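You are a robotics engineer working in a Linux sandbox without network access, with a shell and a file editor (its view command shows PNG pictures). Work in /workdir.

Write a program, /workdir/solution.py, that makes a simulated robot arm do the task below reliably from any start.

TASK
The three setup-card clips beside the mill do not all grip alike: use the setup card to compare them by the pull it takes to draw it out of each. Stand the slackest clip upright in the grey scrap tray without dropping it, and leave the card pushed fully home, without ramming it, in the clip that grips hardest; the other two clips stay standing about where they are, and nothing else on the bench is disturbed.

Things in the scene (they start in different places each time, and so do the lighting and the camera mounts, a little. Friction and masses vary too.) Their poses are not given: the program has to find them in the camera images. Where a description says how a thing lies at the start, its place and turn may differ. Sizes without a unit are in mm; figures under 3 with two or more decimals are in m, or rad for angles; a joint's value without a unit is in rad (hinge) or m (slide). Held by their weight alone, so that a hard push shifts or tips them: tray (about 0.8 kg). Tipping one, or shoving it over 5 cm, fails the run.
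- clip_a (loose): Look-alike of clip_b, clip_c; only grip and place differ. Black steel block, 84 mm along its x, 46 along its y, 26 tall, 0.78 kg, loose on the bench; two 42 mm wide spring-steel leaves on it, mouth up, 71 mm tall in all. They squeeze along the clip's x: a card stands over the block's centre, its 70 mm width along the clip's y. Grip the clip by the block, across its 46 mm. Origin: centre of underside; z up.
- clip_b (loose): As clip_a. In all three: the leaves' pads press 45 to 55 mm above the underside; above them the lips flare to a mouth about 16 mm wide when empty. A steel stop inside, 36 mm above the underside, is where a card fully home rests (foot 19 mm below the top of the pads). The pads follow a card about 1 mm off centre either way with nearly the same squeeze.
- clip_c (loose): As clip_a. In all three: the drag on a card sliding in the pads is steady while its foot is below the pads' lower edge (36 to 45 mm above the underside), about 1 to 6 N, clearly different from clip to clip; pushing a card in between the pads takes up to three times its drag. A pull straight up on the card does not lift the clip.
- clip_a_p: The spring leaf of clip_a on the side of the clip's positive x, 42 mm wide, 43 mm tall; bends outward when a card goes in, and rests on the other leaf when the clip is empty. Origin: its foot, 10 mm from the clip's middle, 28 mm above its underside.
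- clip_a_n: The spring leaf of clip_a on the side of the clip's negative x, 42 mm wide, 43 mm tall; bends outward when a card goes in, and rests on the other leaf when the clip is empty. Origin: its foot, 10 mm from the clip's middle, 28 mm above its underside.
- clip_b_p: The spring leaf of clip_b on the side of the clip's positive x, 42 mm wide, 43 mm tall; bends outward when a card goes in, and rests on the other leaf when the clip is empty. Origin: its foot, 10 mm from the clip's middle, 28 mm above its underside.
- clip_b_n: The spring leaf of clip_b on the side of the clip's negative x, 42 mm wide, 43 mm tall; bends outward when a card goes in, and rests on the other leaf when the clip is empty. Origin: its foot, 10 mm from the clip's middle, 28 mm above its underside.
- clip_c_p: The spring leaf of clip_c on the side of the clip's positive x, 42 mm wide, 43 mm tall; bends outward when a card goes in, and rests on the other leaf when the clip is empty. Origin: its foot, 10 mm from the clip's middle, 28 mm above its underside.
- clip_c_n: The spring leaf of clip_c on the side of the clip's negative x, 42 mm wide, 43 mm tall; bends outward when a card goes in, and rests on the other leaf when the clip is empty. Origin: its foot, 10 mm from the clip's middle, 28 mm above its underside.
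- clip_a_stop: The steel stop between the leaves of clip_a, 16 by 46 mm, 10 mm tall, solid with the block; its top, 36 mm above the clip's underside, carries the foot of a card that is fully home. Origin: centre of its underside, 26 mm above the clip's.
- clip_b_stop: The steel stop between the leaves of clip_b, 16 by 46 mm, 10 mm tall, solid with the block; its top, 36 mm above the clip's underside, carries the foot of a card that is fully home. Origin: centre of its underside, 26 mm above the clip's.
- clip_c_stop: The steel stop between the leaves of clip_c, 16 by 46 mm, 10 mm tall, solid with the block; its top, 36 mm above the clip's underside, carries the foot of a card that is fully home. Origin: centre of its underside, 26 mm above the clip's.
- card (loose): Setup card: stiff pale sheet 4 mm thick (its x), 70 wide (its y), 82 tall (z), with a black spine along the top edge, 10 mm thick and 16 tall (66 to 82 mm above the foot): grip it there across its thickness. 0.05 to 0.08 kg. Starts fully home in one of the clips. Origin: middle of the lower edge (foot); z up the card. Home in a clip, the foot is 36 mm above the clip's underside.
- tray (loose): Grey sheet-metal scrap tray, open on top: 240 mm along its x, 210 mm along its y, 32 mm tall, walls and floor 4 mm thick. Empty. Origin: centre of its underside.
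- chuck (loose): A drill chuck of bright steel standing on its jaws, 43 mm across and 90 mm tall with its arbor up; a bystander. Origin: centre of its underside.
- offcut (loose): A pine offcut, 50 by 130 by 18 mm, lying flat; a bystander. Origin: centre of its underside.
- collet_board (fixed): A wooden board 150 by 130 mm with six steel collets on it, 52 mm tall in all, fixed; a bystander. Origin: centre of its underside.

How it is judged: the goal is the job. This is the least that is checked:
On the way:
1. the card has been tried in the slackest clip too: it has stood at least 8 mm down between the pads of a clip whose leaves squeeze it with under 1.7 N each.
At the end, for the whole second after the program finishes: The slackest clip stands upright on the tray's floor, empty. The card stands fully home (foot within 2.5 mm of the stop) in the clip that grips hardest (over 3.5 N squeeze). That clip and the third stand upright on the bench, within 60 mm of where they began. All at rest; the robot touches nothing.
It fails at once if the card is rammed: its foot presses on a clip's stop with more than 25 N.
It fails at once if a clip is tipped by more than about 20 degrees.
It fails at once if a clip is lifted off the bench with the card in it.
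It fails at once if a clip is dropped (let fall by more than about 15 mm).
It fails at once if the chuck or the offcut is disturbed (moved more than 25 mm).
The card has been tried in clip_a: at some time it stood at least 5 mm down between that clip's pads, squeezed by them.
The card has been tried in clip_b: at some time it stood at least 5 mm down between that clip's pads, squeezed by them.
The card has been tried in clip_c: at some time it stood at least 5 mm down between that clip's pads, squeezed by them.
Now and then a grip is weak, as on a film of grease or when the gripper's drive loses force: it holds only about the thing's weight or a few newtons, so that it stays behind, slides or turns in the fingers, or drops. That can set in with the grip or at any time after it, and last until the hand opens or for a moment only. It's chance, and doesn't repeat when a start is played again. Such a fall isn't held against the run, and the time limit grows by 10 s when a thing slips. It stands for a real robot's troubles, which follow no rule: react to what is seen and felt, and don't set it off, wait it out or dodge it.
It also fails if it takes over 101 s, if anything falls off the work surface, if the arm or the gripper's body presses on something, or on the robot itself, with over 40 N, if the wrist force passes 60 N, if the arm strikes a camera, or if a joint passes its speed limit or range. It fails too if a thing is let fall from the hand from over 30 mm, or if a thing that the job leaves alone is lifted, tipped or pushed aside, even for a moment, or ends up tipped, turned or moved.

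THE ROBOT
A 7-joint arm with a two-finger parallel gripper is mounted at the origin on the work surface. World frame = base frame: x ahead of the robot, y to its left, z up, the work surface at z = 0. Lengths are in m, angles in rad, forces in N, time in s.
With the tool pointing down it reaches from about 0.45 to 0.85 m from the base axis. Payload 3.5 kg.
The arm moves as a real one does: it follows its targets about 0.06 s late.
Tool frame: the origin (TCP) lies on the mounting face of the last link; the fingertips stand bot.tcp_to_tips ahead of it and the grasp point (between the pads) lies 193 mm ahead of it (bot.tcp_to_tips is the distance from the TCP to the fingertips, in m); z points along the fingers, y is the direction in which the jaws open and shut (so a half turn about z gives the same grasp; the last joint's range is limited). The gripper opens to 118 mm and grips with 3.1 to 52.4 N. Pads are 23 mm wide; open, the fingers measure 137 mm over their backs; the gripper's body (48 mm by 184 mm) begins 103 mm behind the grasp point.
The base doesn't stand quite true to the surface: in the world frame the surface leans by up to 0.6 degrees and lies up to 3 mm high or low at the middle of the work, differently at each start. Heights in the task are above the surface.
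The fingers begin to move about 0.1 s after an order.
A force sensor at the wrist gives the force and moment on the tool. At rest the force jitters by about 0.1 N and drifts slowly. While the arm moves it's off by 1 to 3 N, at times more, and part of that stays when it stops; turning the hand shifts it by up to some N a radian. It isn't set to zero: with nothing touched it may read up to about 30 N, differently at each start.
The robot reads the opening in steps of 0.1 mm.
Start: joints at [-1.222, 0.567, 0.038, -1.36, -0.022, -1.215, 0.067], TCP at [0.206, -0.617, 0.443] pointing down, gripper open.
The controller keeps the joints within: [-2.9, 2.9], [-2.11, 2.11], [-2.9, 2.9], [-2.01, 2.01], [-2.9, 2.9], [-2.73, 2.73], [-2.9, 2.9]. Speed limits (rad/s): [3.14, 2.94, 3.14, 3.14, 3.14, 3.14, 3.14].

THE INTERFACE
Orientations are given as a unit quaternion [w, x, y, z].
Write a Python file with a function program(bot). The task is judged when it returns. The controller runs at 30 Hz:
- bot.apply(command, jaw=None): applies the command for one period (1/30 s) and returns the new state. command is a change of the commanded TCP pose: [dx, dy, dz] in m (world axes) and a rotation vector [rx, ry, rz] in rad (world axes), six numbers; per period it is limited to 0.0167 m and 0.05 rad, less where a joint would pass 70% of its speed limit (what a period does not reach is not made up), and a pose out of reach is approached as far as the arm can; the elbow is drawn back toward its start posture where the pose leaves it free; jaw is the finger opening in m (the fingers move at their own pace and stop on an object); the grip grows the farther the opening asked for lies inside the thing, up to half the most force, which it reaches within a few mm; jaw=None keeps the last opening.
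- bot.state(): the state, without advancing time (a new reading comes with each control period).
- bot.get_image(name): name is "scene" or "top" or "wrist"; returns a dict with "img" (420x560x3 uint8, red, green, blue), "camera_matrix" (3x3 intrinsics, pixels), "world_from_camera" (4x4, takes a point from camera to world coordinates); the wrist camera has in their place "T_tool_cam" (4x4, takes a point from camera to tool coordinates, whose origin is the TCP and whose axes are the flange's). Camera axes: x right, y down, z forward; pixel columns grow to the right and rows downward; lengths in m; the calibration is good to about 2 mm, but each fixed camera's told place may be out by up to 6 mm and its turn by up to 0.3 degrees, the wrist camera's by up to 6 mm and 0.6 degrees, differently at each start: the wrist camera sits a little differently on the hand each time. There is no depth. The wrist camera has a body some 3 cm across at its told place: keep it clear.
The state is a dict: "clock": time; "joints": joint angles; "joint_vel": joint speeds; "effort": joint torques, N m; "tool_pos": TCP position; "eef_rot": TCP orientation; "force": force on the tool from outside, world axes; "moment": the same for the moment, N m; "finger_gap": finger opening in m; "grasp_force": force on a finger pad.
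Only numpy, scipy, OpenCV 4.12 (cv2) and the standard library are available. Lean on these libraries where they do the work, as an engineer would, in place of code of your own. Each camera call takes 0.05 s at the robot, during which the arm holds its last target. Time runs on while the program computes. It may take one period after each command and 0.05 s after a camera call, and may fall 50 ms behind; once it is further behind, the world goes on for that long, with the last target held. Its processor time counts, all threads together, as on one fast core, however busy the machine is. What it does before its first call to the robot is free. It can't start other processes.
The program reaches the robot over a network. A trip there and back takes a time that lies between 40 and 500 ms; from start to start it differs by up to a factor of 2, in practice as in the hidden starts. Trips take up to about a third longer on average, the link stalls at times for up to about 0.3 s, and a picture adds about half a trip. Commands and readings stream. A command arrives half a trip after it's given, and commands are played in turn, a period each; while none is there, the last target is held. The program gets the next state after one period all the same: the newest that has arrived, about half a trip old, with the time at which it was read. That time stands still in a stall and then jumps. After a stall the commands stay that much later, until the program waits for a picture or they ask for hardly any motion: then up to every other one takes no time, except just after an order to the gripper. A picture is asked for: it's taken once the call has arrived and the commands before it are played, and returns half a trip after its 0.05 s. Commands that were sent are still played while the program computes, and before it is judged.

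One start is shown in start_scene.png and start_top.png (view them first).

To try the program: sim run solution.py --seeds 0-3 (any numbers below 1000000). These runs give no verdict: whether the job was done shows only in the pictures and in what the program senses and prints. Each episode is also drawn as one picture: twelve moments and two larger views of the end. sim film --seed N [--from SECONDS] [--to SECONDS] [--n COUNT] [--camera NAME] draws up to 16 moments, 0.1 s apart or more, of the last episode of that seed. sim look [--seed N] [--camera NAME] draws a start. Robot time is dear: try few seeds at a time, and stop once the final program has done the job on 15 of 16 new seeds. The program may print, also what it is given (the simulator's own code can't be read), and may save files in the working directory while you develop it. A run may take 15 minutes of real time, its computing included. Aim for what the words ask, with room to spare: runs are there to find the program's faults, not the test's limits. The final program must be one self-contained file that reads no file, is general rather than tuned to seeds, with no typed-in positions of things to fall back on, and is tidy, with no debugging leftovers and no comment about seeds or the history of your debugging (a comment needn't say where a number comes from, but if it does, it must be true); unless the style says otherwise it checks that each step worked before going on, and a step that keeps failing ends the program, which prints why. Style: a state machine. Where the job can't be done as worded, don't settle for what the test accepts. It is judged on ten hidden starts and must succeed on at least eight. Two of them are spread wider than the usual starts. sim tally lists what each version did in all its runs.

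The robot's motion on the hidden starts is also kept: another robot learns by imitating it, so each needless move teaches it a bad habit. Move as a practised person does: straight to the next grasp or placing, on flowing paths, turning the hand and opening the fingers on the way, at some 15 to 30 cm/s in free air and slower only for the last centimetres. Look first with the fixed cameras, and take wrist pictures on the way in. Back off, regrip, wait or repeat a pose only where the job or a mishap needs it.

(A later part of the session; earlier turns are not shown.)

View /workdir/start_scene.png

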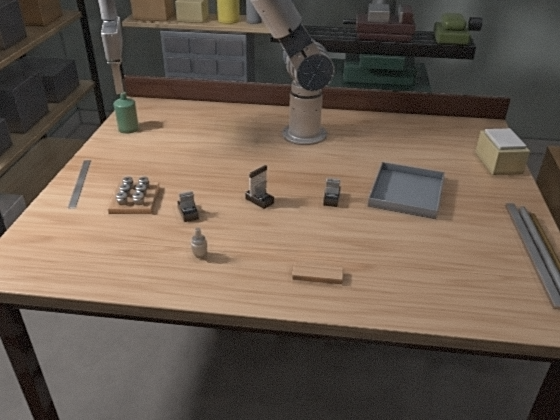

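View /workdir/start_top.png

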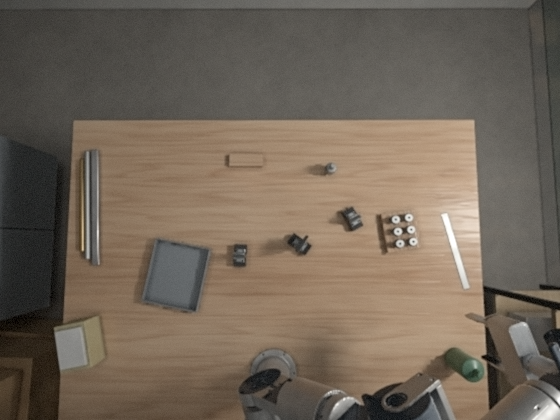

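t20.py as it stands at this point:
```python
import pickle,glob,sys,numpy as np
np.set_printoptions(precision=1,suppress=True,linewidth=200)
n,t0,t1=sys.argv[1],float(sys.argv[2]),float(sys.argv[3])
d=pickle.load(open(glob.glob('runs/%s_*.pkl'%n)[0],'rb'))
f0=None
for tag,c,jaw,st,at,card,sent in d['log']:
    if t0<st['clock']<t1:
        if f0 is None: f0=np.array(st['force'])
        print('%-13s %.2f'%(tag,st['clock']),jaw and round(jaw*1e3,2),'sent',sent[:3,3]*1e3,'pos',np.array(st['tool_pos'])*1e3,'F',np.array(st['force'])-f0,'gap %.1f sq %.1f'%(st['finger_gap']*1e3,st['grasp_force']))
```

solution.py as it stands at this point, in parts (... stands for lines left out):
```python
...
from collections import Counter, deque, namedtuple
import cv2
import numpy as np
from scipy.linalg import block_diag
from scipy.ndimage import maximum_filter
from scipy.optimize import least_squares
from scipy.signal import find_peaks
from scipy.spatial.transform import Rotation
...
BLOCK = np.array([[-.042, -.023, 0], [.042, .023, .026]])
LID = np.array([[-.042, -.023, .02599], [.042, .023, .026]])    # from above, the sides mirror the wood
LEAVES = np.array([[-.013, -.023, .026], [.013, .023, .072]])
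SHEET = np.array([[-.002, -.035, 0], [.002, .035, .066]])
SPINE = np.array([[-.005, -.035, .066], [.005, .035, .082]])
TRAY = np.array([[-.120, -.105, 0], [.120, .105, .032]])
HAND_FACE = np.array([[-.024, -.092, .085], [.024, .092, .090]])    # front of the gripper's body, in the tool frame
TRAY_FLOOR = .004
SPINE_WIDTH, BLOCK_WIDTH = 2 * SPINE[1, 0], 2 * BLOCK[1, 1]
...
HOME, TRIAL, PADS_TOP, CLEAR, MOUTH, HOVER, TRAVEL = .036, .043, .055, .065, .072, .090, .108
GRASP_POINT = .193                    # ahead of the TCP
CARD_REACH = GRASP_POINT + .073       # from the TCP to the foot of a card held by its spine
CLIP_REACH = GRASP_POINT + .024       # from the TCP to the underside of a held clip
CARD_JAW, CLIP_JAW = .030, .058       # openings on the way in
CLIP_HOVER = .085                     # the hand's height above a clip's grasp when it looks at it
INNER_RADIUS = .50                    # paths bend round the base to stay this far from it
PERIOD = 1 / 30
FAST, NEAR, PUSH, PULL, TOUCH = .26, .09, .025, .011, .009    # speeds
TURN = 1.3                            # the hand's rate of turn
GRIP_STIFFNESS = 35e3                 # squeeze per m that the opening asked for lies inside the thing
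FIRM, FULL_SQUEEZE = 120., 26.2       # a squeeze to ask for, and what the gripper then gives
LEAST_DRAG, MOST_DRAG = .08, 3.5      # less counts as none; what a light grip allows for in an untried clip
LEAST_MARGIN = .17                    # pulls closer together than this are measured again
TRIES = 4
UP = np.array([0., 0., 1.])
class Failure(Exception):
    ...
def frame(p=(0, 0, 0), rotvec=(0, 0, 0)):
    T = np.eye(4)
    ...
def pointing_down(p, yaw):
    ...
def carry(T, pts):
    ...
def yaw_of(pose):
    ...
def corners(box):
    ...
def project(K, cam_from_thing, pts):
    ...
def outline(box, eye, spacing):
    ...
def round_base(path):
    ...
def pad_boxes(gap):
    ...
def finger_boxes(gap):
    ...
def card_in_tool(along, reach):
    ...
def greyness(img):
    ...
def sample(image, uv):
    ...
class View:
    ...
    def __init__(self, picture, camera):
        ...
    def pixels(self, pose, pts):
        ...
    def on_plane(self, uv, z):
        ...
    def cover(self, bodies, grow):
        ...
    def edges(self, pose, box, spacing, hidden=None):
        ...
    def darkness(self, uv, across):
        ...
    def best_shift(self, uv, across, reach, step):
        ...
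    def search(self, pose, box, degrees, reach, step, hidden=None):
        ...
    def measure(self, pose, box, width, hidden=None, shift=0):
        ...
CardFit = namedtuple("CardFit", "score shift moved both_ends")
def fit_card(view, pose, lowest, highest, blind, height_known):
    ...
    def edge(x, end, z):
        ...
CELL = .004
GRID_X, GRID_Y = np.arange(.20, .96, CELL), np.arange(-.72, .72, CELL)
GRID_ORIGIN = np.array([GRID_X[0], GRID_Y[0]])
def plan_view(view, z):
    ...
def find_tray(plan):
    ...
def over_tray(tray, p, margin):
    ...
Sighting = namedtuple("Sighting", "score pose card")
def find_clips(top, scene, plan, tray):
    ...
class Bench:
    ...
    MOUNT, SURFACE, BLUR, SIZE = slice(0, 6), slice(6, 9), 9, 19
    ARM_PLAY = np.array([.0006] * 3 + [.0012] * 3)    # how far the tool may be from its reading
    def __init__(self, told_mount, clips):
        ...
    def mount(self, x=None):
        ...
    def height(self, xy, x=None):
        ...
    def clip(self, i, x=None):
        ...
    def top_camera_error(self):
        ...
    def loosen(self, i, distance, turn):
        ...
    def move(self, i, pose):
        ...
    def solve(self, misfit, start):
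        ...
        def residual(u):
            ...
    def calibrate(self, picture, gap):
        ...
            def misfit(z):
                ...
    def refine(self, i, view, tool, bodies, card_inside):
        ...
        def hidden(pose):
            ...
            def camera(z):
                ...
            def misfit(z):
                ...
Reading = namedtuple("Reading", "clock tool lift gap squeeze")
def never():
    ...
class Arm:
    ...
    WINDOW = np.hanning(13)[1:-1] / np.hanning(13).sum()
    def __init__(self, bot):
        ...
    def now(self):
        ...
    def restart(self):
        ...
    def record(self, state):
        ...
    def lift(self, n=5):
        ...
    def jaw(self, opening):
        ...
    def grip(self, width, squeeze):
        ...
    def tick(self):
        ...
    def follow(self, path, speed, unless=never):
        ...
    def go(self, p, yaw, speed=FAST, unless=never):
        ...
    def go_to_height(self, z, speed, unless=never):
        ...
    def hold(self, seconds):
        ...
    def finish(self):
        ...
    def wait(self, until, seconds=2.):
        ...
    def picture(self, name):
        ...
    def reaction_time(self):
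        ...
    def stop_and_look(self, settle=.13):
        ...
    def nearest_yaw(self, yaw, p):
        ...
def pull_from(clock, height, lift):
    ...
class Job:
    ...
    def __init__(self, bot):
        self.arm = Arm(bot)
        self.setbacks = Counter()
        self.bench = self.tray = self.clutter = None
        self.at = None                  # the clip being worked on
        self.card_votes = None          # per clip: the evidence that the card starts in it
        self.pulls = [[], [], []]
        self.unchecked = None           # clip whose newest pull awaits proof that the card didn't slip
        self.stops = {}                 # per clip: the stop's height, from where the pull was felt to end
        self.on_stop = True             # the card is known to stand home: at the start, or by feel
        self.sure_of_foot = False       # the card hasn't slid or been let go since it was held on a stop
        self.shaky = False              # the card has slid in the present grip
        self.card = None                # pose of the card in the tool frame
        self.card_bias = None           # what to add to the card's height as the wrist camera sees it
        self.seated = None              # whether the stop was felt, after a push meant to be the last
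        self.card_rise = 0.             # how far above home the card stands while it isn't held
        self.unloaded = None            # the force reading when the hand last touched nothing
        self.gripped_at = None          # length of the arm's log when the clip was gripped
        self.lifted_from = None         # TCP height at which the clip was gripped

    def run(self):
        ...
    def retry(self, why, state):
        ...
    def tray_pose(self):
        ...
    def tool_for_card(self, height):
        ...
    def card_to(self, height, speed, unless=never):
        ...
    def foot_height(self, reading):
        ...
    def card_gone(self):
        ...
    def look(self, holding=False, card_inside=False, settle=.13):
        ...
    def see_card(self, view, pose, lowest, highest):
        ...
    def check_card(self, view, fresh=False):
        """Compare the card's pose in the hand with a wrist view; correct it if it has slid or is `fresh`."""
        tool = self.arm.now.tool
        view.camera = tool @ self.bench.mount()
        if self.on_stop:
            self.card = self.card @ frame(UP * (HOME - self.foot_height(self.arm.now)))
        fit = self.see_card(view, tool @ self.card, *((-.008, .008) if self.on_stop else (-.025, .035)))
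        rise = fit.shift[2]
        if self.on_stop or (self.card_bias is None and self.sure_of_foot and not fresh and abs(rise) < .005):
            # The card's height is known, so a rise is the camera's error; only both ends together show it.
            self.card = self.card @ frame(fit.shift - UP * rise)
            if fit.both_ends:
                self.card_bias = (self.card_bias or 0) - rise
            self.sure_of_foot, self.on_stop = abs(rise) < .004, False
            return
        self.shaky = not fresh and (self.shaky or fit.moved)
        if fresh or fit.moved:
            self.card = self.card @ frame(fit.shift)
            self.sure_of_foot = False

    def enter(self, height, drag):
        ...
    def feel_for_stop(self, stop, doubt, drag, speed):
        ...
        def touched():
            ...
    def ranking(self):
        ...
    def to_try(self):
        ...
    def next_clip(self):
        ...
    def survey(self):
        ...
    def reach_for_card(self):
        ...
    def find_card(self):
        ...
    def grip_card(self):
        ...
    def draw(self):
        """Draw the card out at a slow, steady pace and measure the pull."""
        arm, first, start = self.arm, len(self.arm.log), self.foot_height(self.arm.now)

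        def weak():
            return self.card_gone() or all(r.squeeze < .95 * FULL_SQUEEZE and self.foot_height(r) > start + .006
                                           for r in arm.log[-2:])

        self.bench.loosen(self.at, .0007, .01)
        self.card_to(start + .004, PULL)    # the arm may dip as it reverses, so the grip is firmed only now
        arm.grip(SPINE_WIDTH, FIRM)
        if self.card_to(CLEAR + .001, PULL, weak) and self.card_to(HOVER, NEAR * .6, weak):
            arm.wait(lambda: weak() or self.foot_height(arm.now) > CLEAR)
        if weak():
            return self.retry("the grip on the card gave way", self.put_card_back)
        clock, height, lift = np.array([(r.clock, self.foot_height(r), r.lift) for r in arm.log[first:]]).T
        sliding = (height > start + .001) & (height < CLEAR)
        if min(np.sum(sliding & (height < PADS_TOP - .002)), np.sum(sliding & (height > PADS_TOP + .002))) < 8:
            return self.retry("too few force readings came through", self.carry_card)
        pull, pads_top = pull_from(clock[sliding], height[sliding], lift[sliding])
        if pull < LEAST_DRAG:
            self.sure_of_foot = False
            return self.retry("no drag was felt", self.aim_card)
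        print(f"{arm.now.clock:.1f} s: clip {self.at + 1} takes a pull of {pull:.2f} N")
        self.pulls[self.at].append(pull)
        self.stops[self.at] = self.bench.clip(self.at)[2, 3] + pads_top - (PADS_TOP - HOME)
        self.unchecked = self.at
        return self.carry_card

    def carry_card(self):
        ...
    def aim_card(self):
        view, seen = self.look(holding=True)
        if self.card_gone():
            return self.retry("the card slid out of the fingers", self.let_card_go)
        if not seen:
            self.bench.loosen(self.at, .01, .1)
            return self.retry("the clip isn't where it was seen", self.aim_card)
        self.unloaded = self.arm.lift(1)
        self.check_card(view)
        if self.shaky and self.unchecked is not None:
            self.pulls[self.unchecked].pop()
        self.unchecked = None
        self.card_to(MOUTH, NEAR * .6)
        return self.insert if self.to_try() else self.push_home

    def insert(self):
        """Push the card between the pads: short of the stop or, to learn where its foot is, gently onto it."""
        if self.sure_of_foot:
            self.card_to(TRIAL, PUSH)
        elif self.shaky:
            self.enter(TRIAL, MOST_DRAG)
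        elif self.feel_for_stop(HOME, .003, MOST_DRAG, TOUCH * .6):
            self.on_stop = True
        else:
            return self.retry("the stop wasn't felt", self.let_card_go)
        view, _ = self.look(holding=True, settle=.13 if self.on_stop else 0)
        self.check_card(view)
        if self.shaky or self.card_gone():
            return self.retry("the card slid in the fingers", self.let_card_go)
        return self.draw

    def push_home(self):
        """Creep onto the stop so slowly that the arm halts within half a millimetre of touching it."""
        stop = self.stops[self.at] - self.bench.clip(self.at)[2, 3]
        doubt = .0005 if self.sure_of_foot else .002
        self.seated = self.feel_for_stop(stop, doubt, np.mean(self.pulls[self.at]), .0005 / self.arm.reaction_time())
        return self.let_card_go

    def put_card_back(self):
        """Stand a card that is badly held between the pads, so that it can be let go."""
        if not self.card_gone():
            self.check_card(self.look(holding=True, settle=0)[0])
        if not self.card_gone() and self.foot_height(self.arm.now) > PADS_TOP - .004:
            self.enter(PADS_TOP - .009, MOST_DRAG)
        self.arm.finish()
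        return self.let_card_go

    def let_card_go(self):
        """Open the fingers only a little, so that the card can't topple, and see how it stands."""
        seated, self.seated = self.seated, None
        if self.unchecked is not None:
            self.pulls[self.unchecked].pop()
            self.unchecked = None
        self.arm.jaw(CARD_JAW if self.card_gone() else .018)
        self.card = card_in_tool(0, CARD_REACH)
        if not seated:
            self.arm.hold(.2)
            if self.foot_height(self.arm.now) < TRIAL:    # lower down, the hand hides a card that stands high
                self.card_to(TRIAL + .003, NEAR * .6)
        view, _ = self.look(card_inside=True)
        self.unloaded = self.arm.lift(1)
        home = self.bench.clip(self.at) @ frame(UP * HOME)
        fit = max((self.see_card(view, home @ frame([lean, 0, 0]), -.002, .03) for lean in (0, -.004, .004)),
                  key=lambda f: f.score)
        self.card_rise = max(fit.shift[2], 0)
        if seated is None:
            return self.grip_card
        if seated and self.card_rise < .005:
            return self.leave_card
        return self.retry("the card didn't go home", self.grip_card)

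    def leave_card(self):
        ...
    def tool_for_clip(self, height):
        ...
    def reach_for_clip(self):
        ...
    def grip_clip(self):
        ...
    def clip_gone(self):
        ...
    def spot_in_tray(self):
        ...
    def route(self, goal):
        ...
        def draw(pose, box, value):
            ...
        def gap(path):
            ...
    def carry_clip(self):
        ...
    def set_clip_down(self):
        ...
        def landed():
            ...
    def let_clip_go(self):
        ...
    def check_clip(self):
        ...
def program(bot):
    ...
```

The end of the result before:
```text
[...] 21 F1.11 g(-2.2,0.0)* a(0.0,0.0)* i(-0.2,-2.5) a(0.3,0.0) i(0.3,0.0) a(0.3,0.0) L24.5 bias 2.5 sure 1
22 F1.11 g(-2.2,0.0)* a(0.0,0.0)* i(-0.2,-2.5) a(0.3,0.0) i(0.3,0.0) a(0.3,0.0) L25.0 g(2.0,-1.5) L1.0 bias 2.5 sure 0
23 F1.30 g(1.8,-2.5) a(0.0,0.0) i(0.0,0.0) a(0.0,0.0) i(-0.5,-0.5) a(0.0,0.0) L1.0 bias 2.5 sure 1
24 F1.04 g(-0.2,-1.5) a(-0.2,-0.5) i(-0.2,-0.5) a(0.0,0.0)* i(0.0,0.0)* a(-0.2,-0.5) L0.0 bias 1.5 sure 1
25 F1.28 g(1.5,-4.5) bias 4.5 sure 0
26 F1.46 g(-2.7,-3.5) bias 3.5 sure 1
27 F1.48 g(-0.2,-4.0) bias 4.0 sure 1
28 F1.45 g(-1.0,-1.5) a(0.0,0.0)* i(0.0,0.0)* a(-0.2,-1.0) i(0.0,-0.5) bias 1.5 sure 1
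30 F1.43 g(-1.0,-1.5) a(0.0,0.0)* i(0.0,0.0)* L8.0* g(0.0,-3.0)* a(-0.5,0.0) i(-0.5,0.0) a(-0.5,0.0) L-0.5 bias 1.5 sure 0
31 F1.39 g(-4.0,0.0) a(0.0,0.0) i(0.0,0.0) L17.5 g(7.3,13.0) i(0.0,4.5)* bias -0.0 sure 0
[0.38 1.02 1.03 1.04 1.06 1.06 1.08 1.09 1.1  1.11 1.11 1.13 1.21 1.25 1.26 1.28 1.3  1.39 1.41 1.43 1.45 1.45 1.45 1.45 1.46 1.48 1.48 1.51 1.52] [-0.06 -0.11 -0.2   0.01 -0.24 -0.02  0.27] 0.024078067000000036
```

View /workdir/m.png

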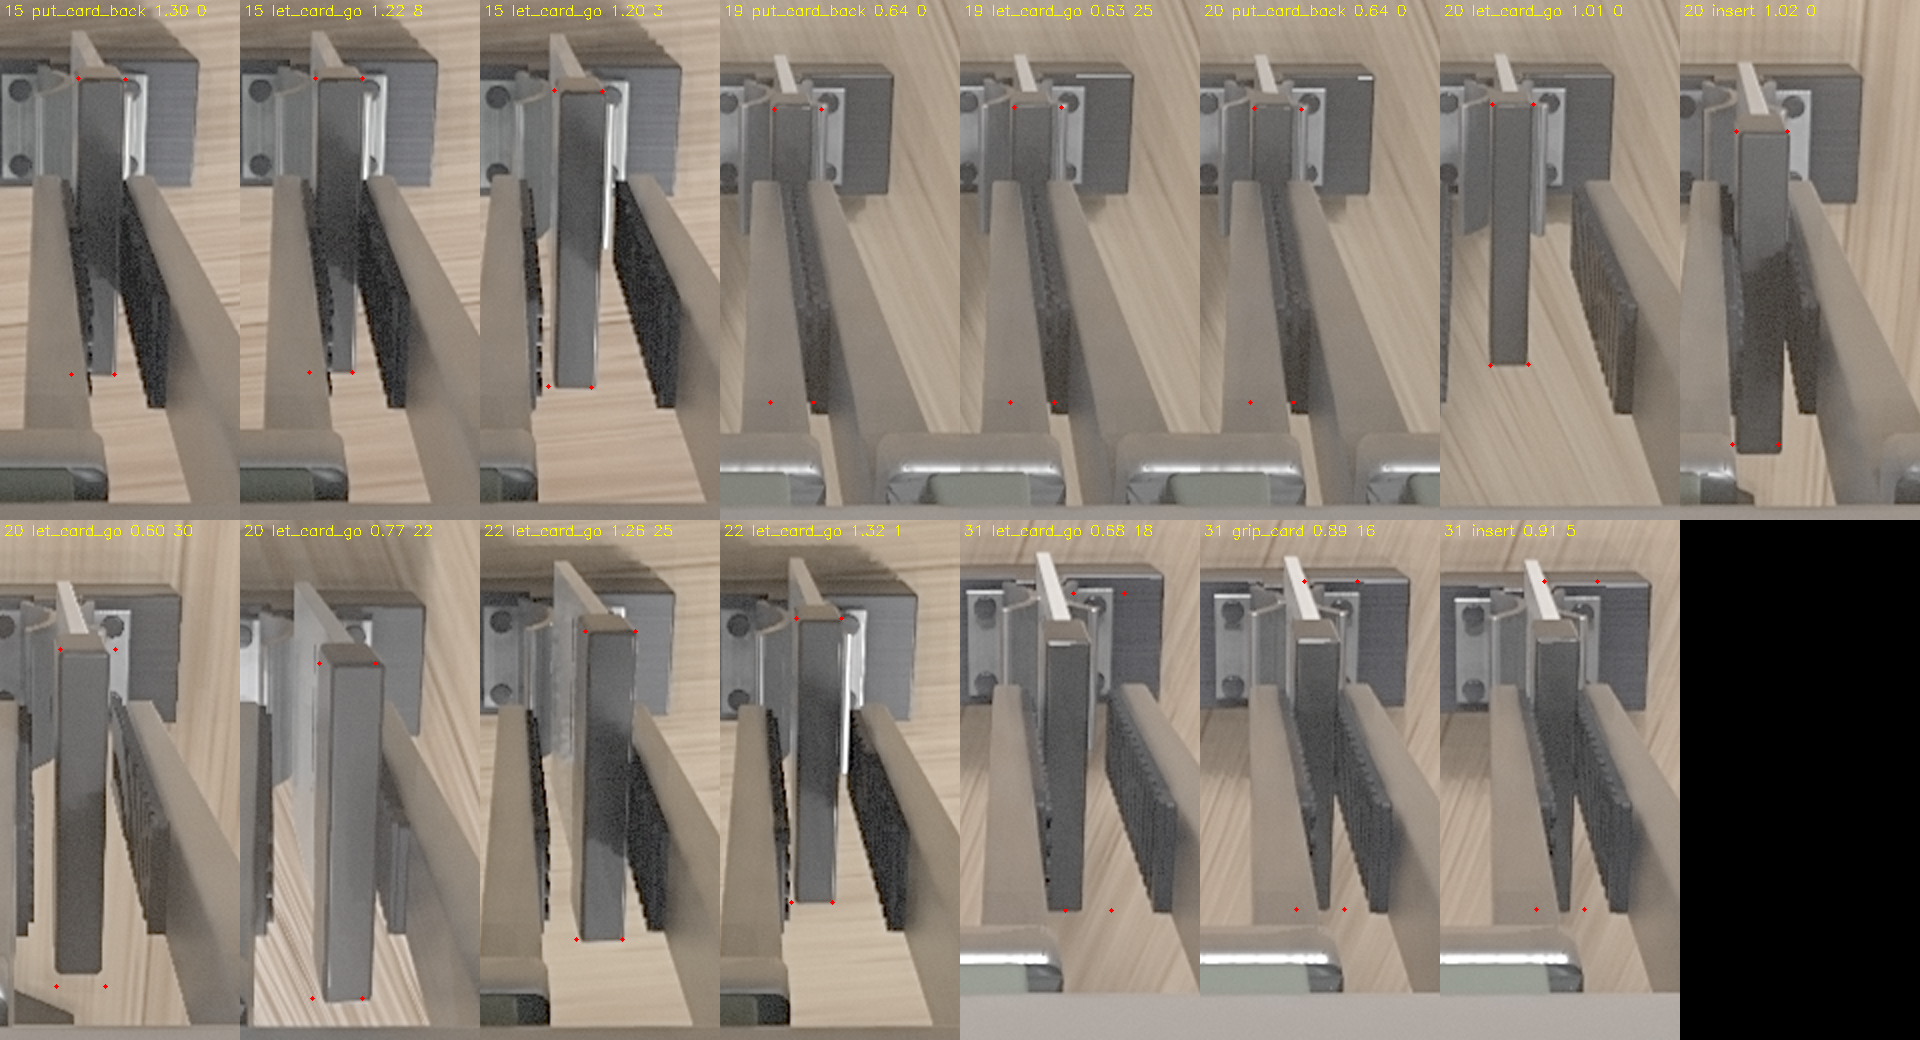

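```bash
cd /workdir && python3 t20.py 31 12.7 15.3 | awk 'NR%2'; sim film --seed 121 --from 13.2 --to 14.8 --n 16 --camera wrist; cp $(ls -t pics/*121* | head -1) a.png
```

View /workdir/a.png

```text
insert        12.73 None sent [ 428.9 -160.1  320.8] pos [ 428.9 -160.1  324.1] F [0. 0. 0.] gap 10.0 sq 8.7
insert        12.80 None sent [ 428.9 -160.1  319.2] pos [ 428.8 -160.1  322.4] F [0.1 0.1 0.9] gap 10.0 sq 8.7
insert        12.87 None sent [ 428.9 -160.1  317.5] pos [ 428.8 -160.2  320.8] F [ 0.3 -0.3  1.7] gap 10.0 sq 8.7
insert        12.93 None sent [ 428.9 -160.1  315.9] pos [ 428.8 -160.2  319.2] F [0.4 0.4 1.9] gap 10.0 sq 8.7
insert        13.00 None sent [ 428.9 -160.1  314.3] pos [ 428.8 -160.1  317.6] F [0.3 0.3 2.2] gap 10.0 sq 8.7
insert        13.07 None sent [ 428.9 -160.1  312.7] pos [ 428.8 -160.1  315.9] F [0.2 0.  1. ] gap 10.0 sq 8.7
insert        13.13 None sent [ 428.9 -160.1  311. ] pos [ 428.8 -160.1  314.2] F [0.4 0.5 1.3] gap 10.0 sq 8.7
insert        13.20 None sent [ 428.9 -160.1  309.4] pos [ 428.8 -160.1  312.6] F [0.2 0.5 1.4] gap 10.0 sq 7.5
insert        13.27 None sent [ 428.9 -160.1  307.7] pos [ 428.9 -160.1  311. ] F [0.1 0.2 1.5] gap 10.0 sq 6.8
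insert        13.33 None sent [ 428.9 -160.1  306.2] pos [ 428.9 -160.1  309.3] F [0.9 0.2 1.1] gap 10.0 sq 6.8
insert        13.39 None sent [ 428.9 -160.1  305.1] pos [ 428.9 -160.1  307.9] F [0.9 0.  1.6] gap 10.0 sq 6.8
insert        13.47 None sent [ 428.9 -160.1  304.6] pos [ 428.9 -160.1  306.3] F [0.6 0.6 1. ] gap 10.0 sq 6.8
insert        13.53 None sent [ 428.9 -160.1  304.4] pos [ 428.9 -160.1  305.4] F [0.6 0.7 1.1] gap 10.0 sq 6.8
let_card_go   13.78 None sent [ 428.9 -160.1  304.4] pos [ 428.8 -160.1  305. ] F [0.3 0.8 1.1] gap 10.0 sq 6.8
let_card_go   13.83 None sent [ 428.9 -160.1  304.4] pos [ 428.8 -160.1  305. ] F [0.4 0.6 1. ] gap 10.0 sq 6.8
let_card_go   13.91 None sent [ 428.9 -160.1  304.4] pos [ 428.8 -160.1  305. ] F [-0.4  0.4  0.7] gap 11.7 sq 0.1
let_card_go   13.97 None sent [ 428.9 -160.1  304.4] pos [ 428.8 -160.1  305. ] F [-0.3  0.5  0.8] gap 16.1 sq 0.0
let_card_go   14.04 None sent [ 428.9 -160.1  304.7] pos [ 428.8 -160.1  305. ] F [-0.2  0.5  0.8] gap 17.7 sq 0.0
let_card_go   14.11 None sent [ 429.  -160.   305.7] pos [ 428.8 -160.1  305. ] F [-0.2  0.5  0.7] gap 17.9 sq 0.0
let_card_go   14.18 None sent [ 429.2 -160.   307.2] pos [ 428.8 -160.1  305. ] F [-0.3  0.4  0.9] gap 17.9 sq 0.0
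let_card_go   14.24 None sent [ 429.4 -159.9  308.5] pos [ 428.8 -160.1  305. ] F [-0.3  0.2  0.7] gap 17.9 sq 0.0
let_card_go   14.31 None sent [ 429.5 -159.9  309.2] pos [ 428.6 -159.9  305.1] F [-0.1  0.3  0.9] gap 17.9 sq 0.0
let_card_go   14.38 None sent [ 429.5 -159.8  309.3] pos [ 428.  -159.8  305.6] F [-0.3  0.2  1.1] gap 17.9 sq 0.0
let_card_go   14.44 None sent [ 429.5 -159.8  309.3] pos [ 427.5 -160.   306.3] F [-0.6 -0.1  1. ] gap 17.9 sq 0.0
grip_card     14.68 None sent [ 429.5 -159.8  309.3] pos [ 428.9 -159.9  309. ] F [-0.4 -0.2  0.5] gap 17.9 sq 0.0
grip_card     14.74 None sent [ 429.5 -159.8  309.2] pos [ 429.1 -159.8  309.3] F [-0.2 -0.2  0.7] gap 17.9 sq 0.0
grip_card     14.81 None sent [ 429.6 -159.8  308.9] pos [ 429.2 -159.8  309.5] F [-0.3 -0.1  0.5] gap 17.9 sq 0.0
grip_card     14.88 None sent [ 429.8 -159.7  308.2] pos [ 429.3 -159.8  309.6] F [-0.3 -0.   0.8] gap 17.9 sq 0.0
grip_card     14.94 None sent [ 430.  -159.7  307.6] pos [ 429.3 -159.8  309.6] F [-0.3 -0.1  0.7] gap 17.9 sq 0.0
grip_card     15.01 None sent [ 430.1 -159.6  307.3] pos [ 429.3 -159.8  309.6] F [-0.2 -0.   0.7] gap 17.9 sq 0.0
grip_card     15.07 9.83 sent [ 430.1 -159.6  307.2] pos [ 429.3 -159.8  309.6] F [-0.4 -0.   0.8] gap 17.9 sq 0.0
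grip_card     15.14 None sent [ 430.1 -159.6  307.2] pos [ 429.4 -159.8  309.6] F [-0.3 -0.   0.8] gap 17.9 sq 0.0
grip_card     15.21 None sent [ 430.1 -159.6  307.2] pos [ 429.3 -159.8  309.6] F [-0.4 -0.1  0.8] gap 17.9 sq 0.0
grip_card     15.27 None sent [ 430.1 -159.6  307.2] pos [ 429.3 -159.8  309.6] F [-0.3 -0.1  0.8] gap 13.8 sq 0.0
grip_card     15.27 None sent [ 430.1 -159.6  307.2] pos [ 429.3 -159.8  309.6] F [-0.3 -0.1  0.8] gap 13.8 sq 0.0
grip_card     15.27 None sent [ 430.1 -159.6  307.2] pos [ 429.3 -159.8  309.6] F [-0.3 -0.1  0.8] gap 13.8 sq 0.0
picture: /workdir/pics/part_5_121.png
```

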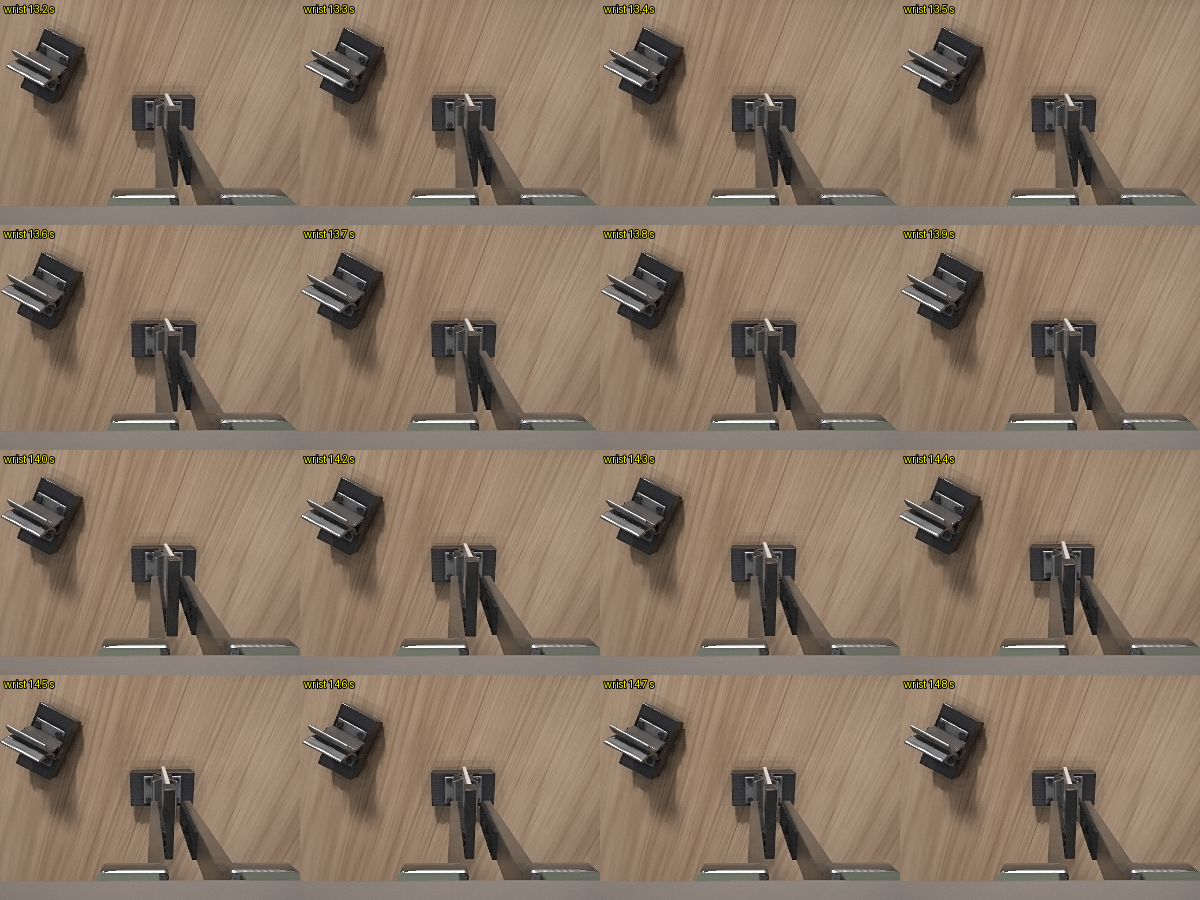

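```bash
cd /workdir && python3 - <<'E'
s=open('solution.py').read()
def rep(a,b):
    global s
    assert s.count(a)==1,a
    s=s.replace(a,b)
rep('''        if weak():
            return self.retry("the grip''','''        if weak():
            self.check_card(self.look(holding=True, settle=0)[0])
            return self.retry("the grip''')
rep('''        if self.shaky and self.unchecked is not None:
            self.pulls[self.unchecked].pop()
        self.unchecked = None
        self.card_to(MOUTH, NEAR * .6)
''','''        self.card_to(MOUTH, NEAR * .6)
        if self.slid:
            return self.retry("the card slid in the fingers", self.put_card_back)
        self.unchecked = None
''')
rep('''        elif self.shaky:
            self.enter(TRIAL, MOST_DRAG)
''','')
rep('''        if self.shaky or self.card_gone():
            return self.retry("the card slid in the fingers", self.let_card_go)''','''        if self.slid or self.card_gone():
            return self.retry("the card slid in the fingers", self.put_card_back)''')
a=s.index("    def put_card_back("); b=s.index("    def let_card_go(")
s=s[:a]+'''    def put_card_back(self):
        """Stand a card that is badly held on the stop, where it can be let go without tilting."""
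        if not self.card_gone():
            self.enter(HOME + .001, MOST_DRAG)
        self.arm.finish()
        return self.let_card_go

'''+s[b:]
rep('''        self.shaky = not fresh and (self.shaky or fit.moved)
        if fresh or fit.moved:
''','''        elif fresh or fit.moved:
            self.slid = not fresh
''')
rep('''self.sure_of_foot, self.on_stop = abs(rise) < .004, False
            return
''','''self.sure_of_foot, self.on_stop = abs(rise) < .004, False
''')
rep("self.shaky = False              #","self.slid = False               #")
rep('''        self.arm.jaw(CARD_JAW if self.card_gone() else .018)
''','''        self.arm.jaw(CARD_JAW if self.card_gone() else .018)
        self.slid = self.sure_of_foot = False
''')
rep('''            self.slid = not fresh
            self.card = self.card @ frame(fit.shift)
            self.sure_of_foot = False
''','''            self.card = self.card @ frame(fit.shift)
            self.slid, self.sure_of_foot = not fresh, False
''')
open('solution.py','w').write(s)
E
python3 -m pyflakes solution.py; awk 'length>120{print FNR" "length}' solution.py; sed -n '/def see_card/,/def ranking/p;/def find_card/,/def leave_card/p' solution.py
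```

```text
    def see_card(self, view, pose, lowest, highest):
        """Fit the card in a wrist view. Its black spine doesn't show behind the hand or against dark things."""
        others = [(self.bench.clip(i), box) for i in {0, 1, 2} - {self.at} for box in (BLOCK, LEAVES)]
        blind = view.cover([*others, (self.tray_pose(), TRAY)], 8) | view.cover([(self.arm.now.tool, HAND_FACE)], 1)
        as_seen = pose @ frame(-UP * (self.card_bias or 0))
        return fit_card(view, as_seen, lowest, highest, blind, height_known=self.on_stop)

    def check_card(self, view, fresh=False):
        """Compare the card's pose in the hand with a wrist view; correct it if it has slid or is `fresh`."""
        tool = self.arm.now.tool
        view.camera = tool @ self.bench.mount()
        if self.on_stop:
            self.card = self.card @ frame(UP * (HOME - self.foot_height(self.arm.now)))
        fit = self.see_card(view, tool @ self.card, *((-.008, .008) if self.on_stop else (-.025, .035)))
        rise = fit.shift[2]
        if self.on_stop or (self.card_bias is None and self.sure_of_foot and not fresh and abs(rise) < .005):
            # The card's height is known, so a rise is the camera's error; only both ends together show it.
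            self.card = self.card @ frame(fit.shift - UP * rise)
            if fit.both_ends:
                self.card_bias = (self.card_bias or 0) - rise
            self.sure_of_foot, self.on_stop = abs(rise) < .004, False
        elif fresh or fit.moved:
            self.card = self.card @ frame(fit.shift)
            self.slid, self.sure_of_foot = not fresh, False

    def enter(self, height, drag):
        """Push the card between the pads and on to `height`, gripping lightly wherever it might meet the stop."""
        foot = self.foot_height(self.arm.now)
        if foot > PADS_TOP - .005:
            self.arm.grip(SPINE_WIDTH, FIRM if self.sure_of_foot else 9)
            self.card_to(PADS_TOP - .009, PUSH)
        self.arm.grip(SPINE_WIDTH, 2 + drag)
        if foot > height:
            self.card_to(height, PUSH)

    def feel_for_stop(self, stop, doubt, drag, speed):
        """Lower the card onto the stop, expected at height `stop` give or take `doubt`; False if it isn't felt."""
        arm, first, start = self.arm, len(self.arm.log), self.foot_height(self.arm.now) - stop

        def touched():
            felt = [(self.foot_height(r) - stop, r.lift) for r in arm.log[first:]]
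            sliding = [lift for above, lift in felt if .003 < above < min(.015, start - .002)]
            level = np.median(sliding) if len(sliding) > 3 else self.unloaded + drag
            return any(above < .005 and lift > level + 2.5 for above, lift in felt)

        self.enter(stop + doubt, drag)
        self.card_to(stop - 3 * doubt - .001, speed, touched)
        return arm.wait(touched, arm.reaction_time())

    def ranking(self):
    def find_card(self):
        view, seen = self.look(card_inside=True)
        if not seen:
            self.bench.loosen(self.at, .01, .1)
            return self.retry("the clip with the card isn't where it was seen", self.find_card)
        if self.see_card(view, self.bench.clip(self.at) @ frame(UP * HOME), -.005, .005).score < .6:
            self.card_votes[self.at] -= .4
        if self.card_votes.argmax() != self.at:
            self.at = int(self.card_votes.argmax())
            return self.retry("the card isn't in this clip", self.reach_for_card)
        return self.grip_card

    def grip_card(self):
        """Close the fingers lightly on the spine of the card, which stands in the current clip."""
        arm = self.arm
        self.card = card_in_tool(0, CARD_REACH)
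        if self.foot_height(arm.now) > HOME + self.card_rise + .025:
            self.card_to(HOME + self.card_rise + .025, NEAR)
        self.card_to(HOME + self.card_rise, NEAR * .7)
        arm.finish()
        arm.grip(SPINE_WIDTH, 6)
        arm.hold(.3)
        view, _ = self.look(holding=True)
        if not arm.wait(lambda: arm.now.gap < SPINE_WIDTH + .001 and arm.now.squeeze > .3, .6):
            return self.retry("the fingers find no card in the clip", self.let_card_go)
        at_home = self.on_stop
        self.check_card(view, fresh=True)
        if not self.to_try() and self.at == self.ranking()[-1]:
            return self.push_home
        return self.draw if at_home else self.insert

    def draw(self):
        """Draw the card out at a slow, steady pace and measure the pull."""
        arm, first, start = self.arm, len(self.arm.log), self.foot_height(self.arm.now)

        def weak():
            return self.card_gone() or all(r.squeeze < .95 * FULL_SQUEEZE and self.foot_height(r) > start + .006
                                           for r in arm.log[-2:])

        self.bench.loosen(self.at, .0007, .01)
        self.card_to(start + .004, PULL)    # the arm may dip as it reverses, so the grip is firmed only now
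        arm.grip(SPINE_WIDTH, FIRM)
        if self.card_to(CLEAR + .001, PULL, weak) and self.card_to(HOVER, NEAR * .6, weak):
            arm.wait(lambda: weak() or self.foot_height(arm.now) > CLEAR)
        if weak():
            self.check_card(self.look(holding=True, settle=0)[0])
            return self.retry("the grip on the card gave way", self.put_card_back)
        clock, height, lift = np.array([(r.clock, self.foot_height(r), r.lift) for r in arm.log[first:]]).T
        sliding = (height > start + .001) & (height < CLEAR)
        if min(np.sum(sliding & (height < PADS_TOP - .002)), np.sum(sliding & (height > PADS_TOP + .002))) < 8:
            return self.retry("too few force readings came through", self.carry_card)
        pull, pads_top = pull_from(clock[sliding], height[sliding], lift[sliding])
        if pull < LEAST_DRAG:
            self.sure_of_foot = False
            return self.retry("no drag was felt", self.aim_card)
        print(f"{arm.now.clock:.1f} s: clip {self.at + 1} takes a pull of {pull:.2f} N")
        self.pulls[self.at].append(pull)
        self.stops[self.at] = self.bench.clip(self.at)[2, 3] + pads_top - (PADS_TOP - HOME)
        self.unchecked = self.at
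        return self.carry_card

    def carry_card(self):
        source, target = self.at, self.next_clip()
        if target != source:
            if self.card_to(TRAVEL, NEAR * 1.5, self.card_gone):
                self.at = target
                self.card_to(TRAVEL, FAST, self.card_gone)
            if self.card_gone():
                self.at = source
                self.card_to(TRAVEL, FAST)
            self.card_to(HOVER, NEAR)
        return self.aim_card

    def aim_card(self):
        view, seen = self.look(holding=True)
        if self.card_gone():
            return self.retry("the card slid out of the fingers", self.let_card_go)
        if not seen:
            self.bench.loosen(self.at, .01, .1)
            return self.retry("the clip isn't where it was seen", self.aim_card)
        self.unloaded = self.arm.lift(1)
        self.check_card(view)
        self.card_to(MOUTH, NEAR * .6)
        if self.slid:
            return self.retry("the card slid in the fingers", self.put_card_back)
        self.unchecked = None
        return self.insert if self.to_try() else self.push_home

    def insert(self):
        """Push the card between the pads: short of the stop or, to learn where its foot is, gently onto it."""
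        if self.sure_of_foot:
            self.card_to(TRIAL, PUSH)
        elif self.feel_for_stop(HOME, .003, MOST_DRAG, TOUCH * .6):
            self.on_stop = True
        else:
            return self.retry("the stop wasn't felt", self.let_card_go)
        view, _ = self.look(holding=True, settle=.13 if self.on_stop else 0)
        self.check_card(view)
        if self.slid or self.card_gone():
            return self.retry("the card slid in the fingers", self.put_card_back)
        return self.draw

    def push_home(self):
        """Creep onto the stop so slowly that the arm halts within half a millimetre of touching it."""
        stop = self.stops[self.at] - self.bench.clip(self.at)[2, 3]
        doubt = .0005 if self.sure_of_foot else .002
        self.seated = self.feel_for_stop(stop, doubt, np.mean(self.pulls[self.at]), .0005 / self.arm.reaction_time())
        return self.let_card_go

    def put_card_back(self):
        """Stand a card that is badly held on the stop, where it can be let go without tilting."""
        if not self.card_gone():
            self.enter(HOME + .001, MOST_DRAG)
        self.arm.finish()
        return self.let_card_go

    def let_card_go(self):
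        """Open the fingers only a little, so that the card can't topple, and see how it stands."""
        seated, self.seated = self.seated, None
        if self.unchecked is not None:
            self.pulls[self.unchecked].pop()
            self.unchecked = None
        self.arm.jaw(CARD_JAW if self.card_gone() else .018)
        self.slid = self.sure_of_foot = False
        self.card = card_in_tool(0, CARD_REACH)
        if not seated:
            self.arm.hold(.2)
            if self.foot_height(self.arm.now) < TRIAL:    # lower down, the hand hides a card that stands high
                self.card_to(TRIAL + .003, NEAR * .6)
        view, _ = self.look(card_inside=True)
        self.unloaded = self.arm.lift(1)
        home = self.bench.clip(self.at) @ frame(UP * HOME)
        fit = max((self.see_card(view, home @ frame([lean, 0, 0]), -.002, .03) for lean in (0, -.004, .004)),
                  key=lambda f: f.score)
        self.card_rise = max(fit.shift[2], 0)
        if seated is None:
            return self.grip_card
        if seated and self.card_rise < .005:
            return self.leave_card
        return self.retry("the card didn't go home", self.grip_card)

    def leave_card(self):
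```

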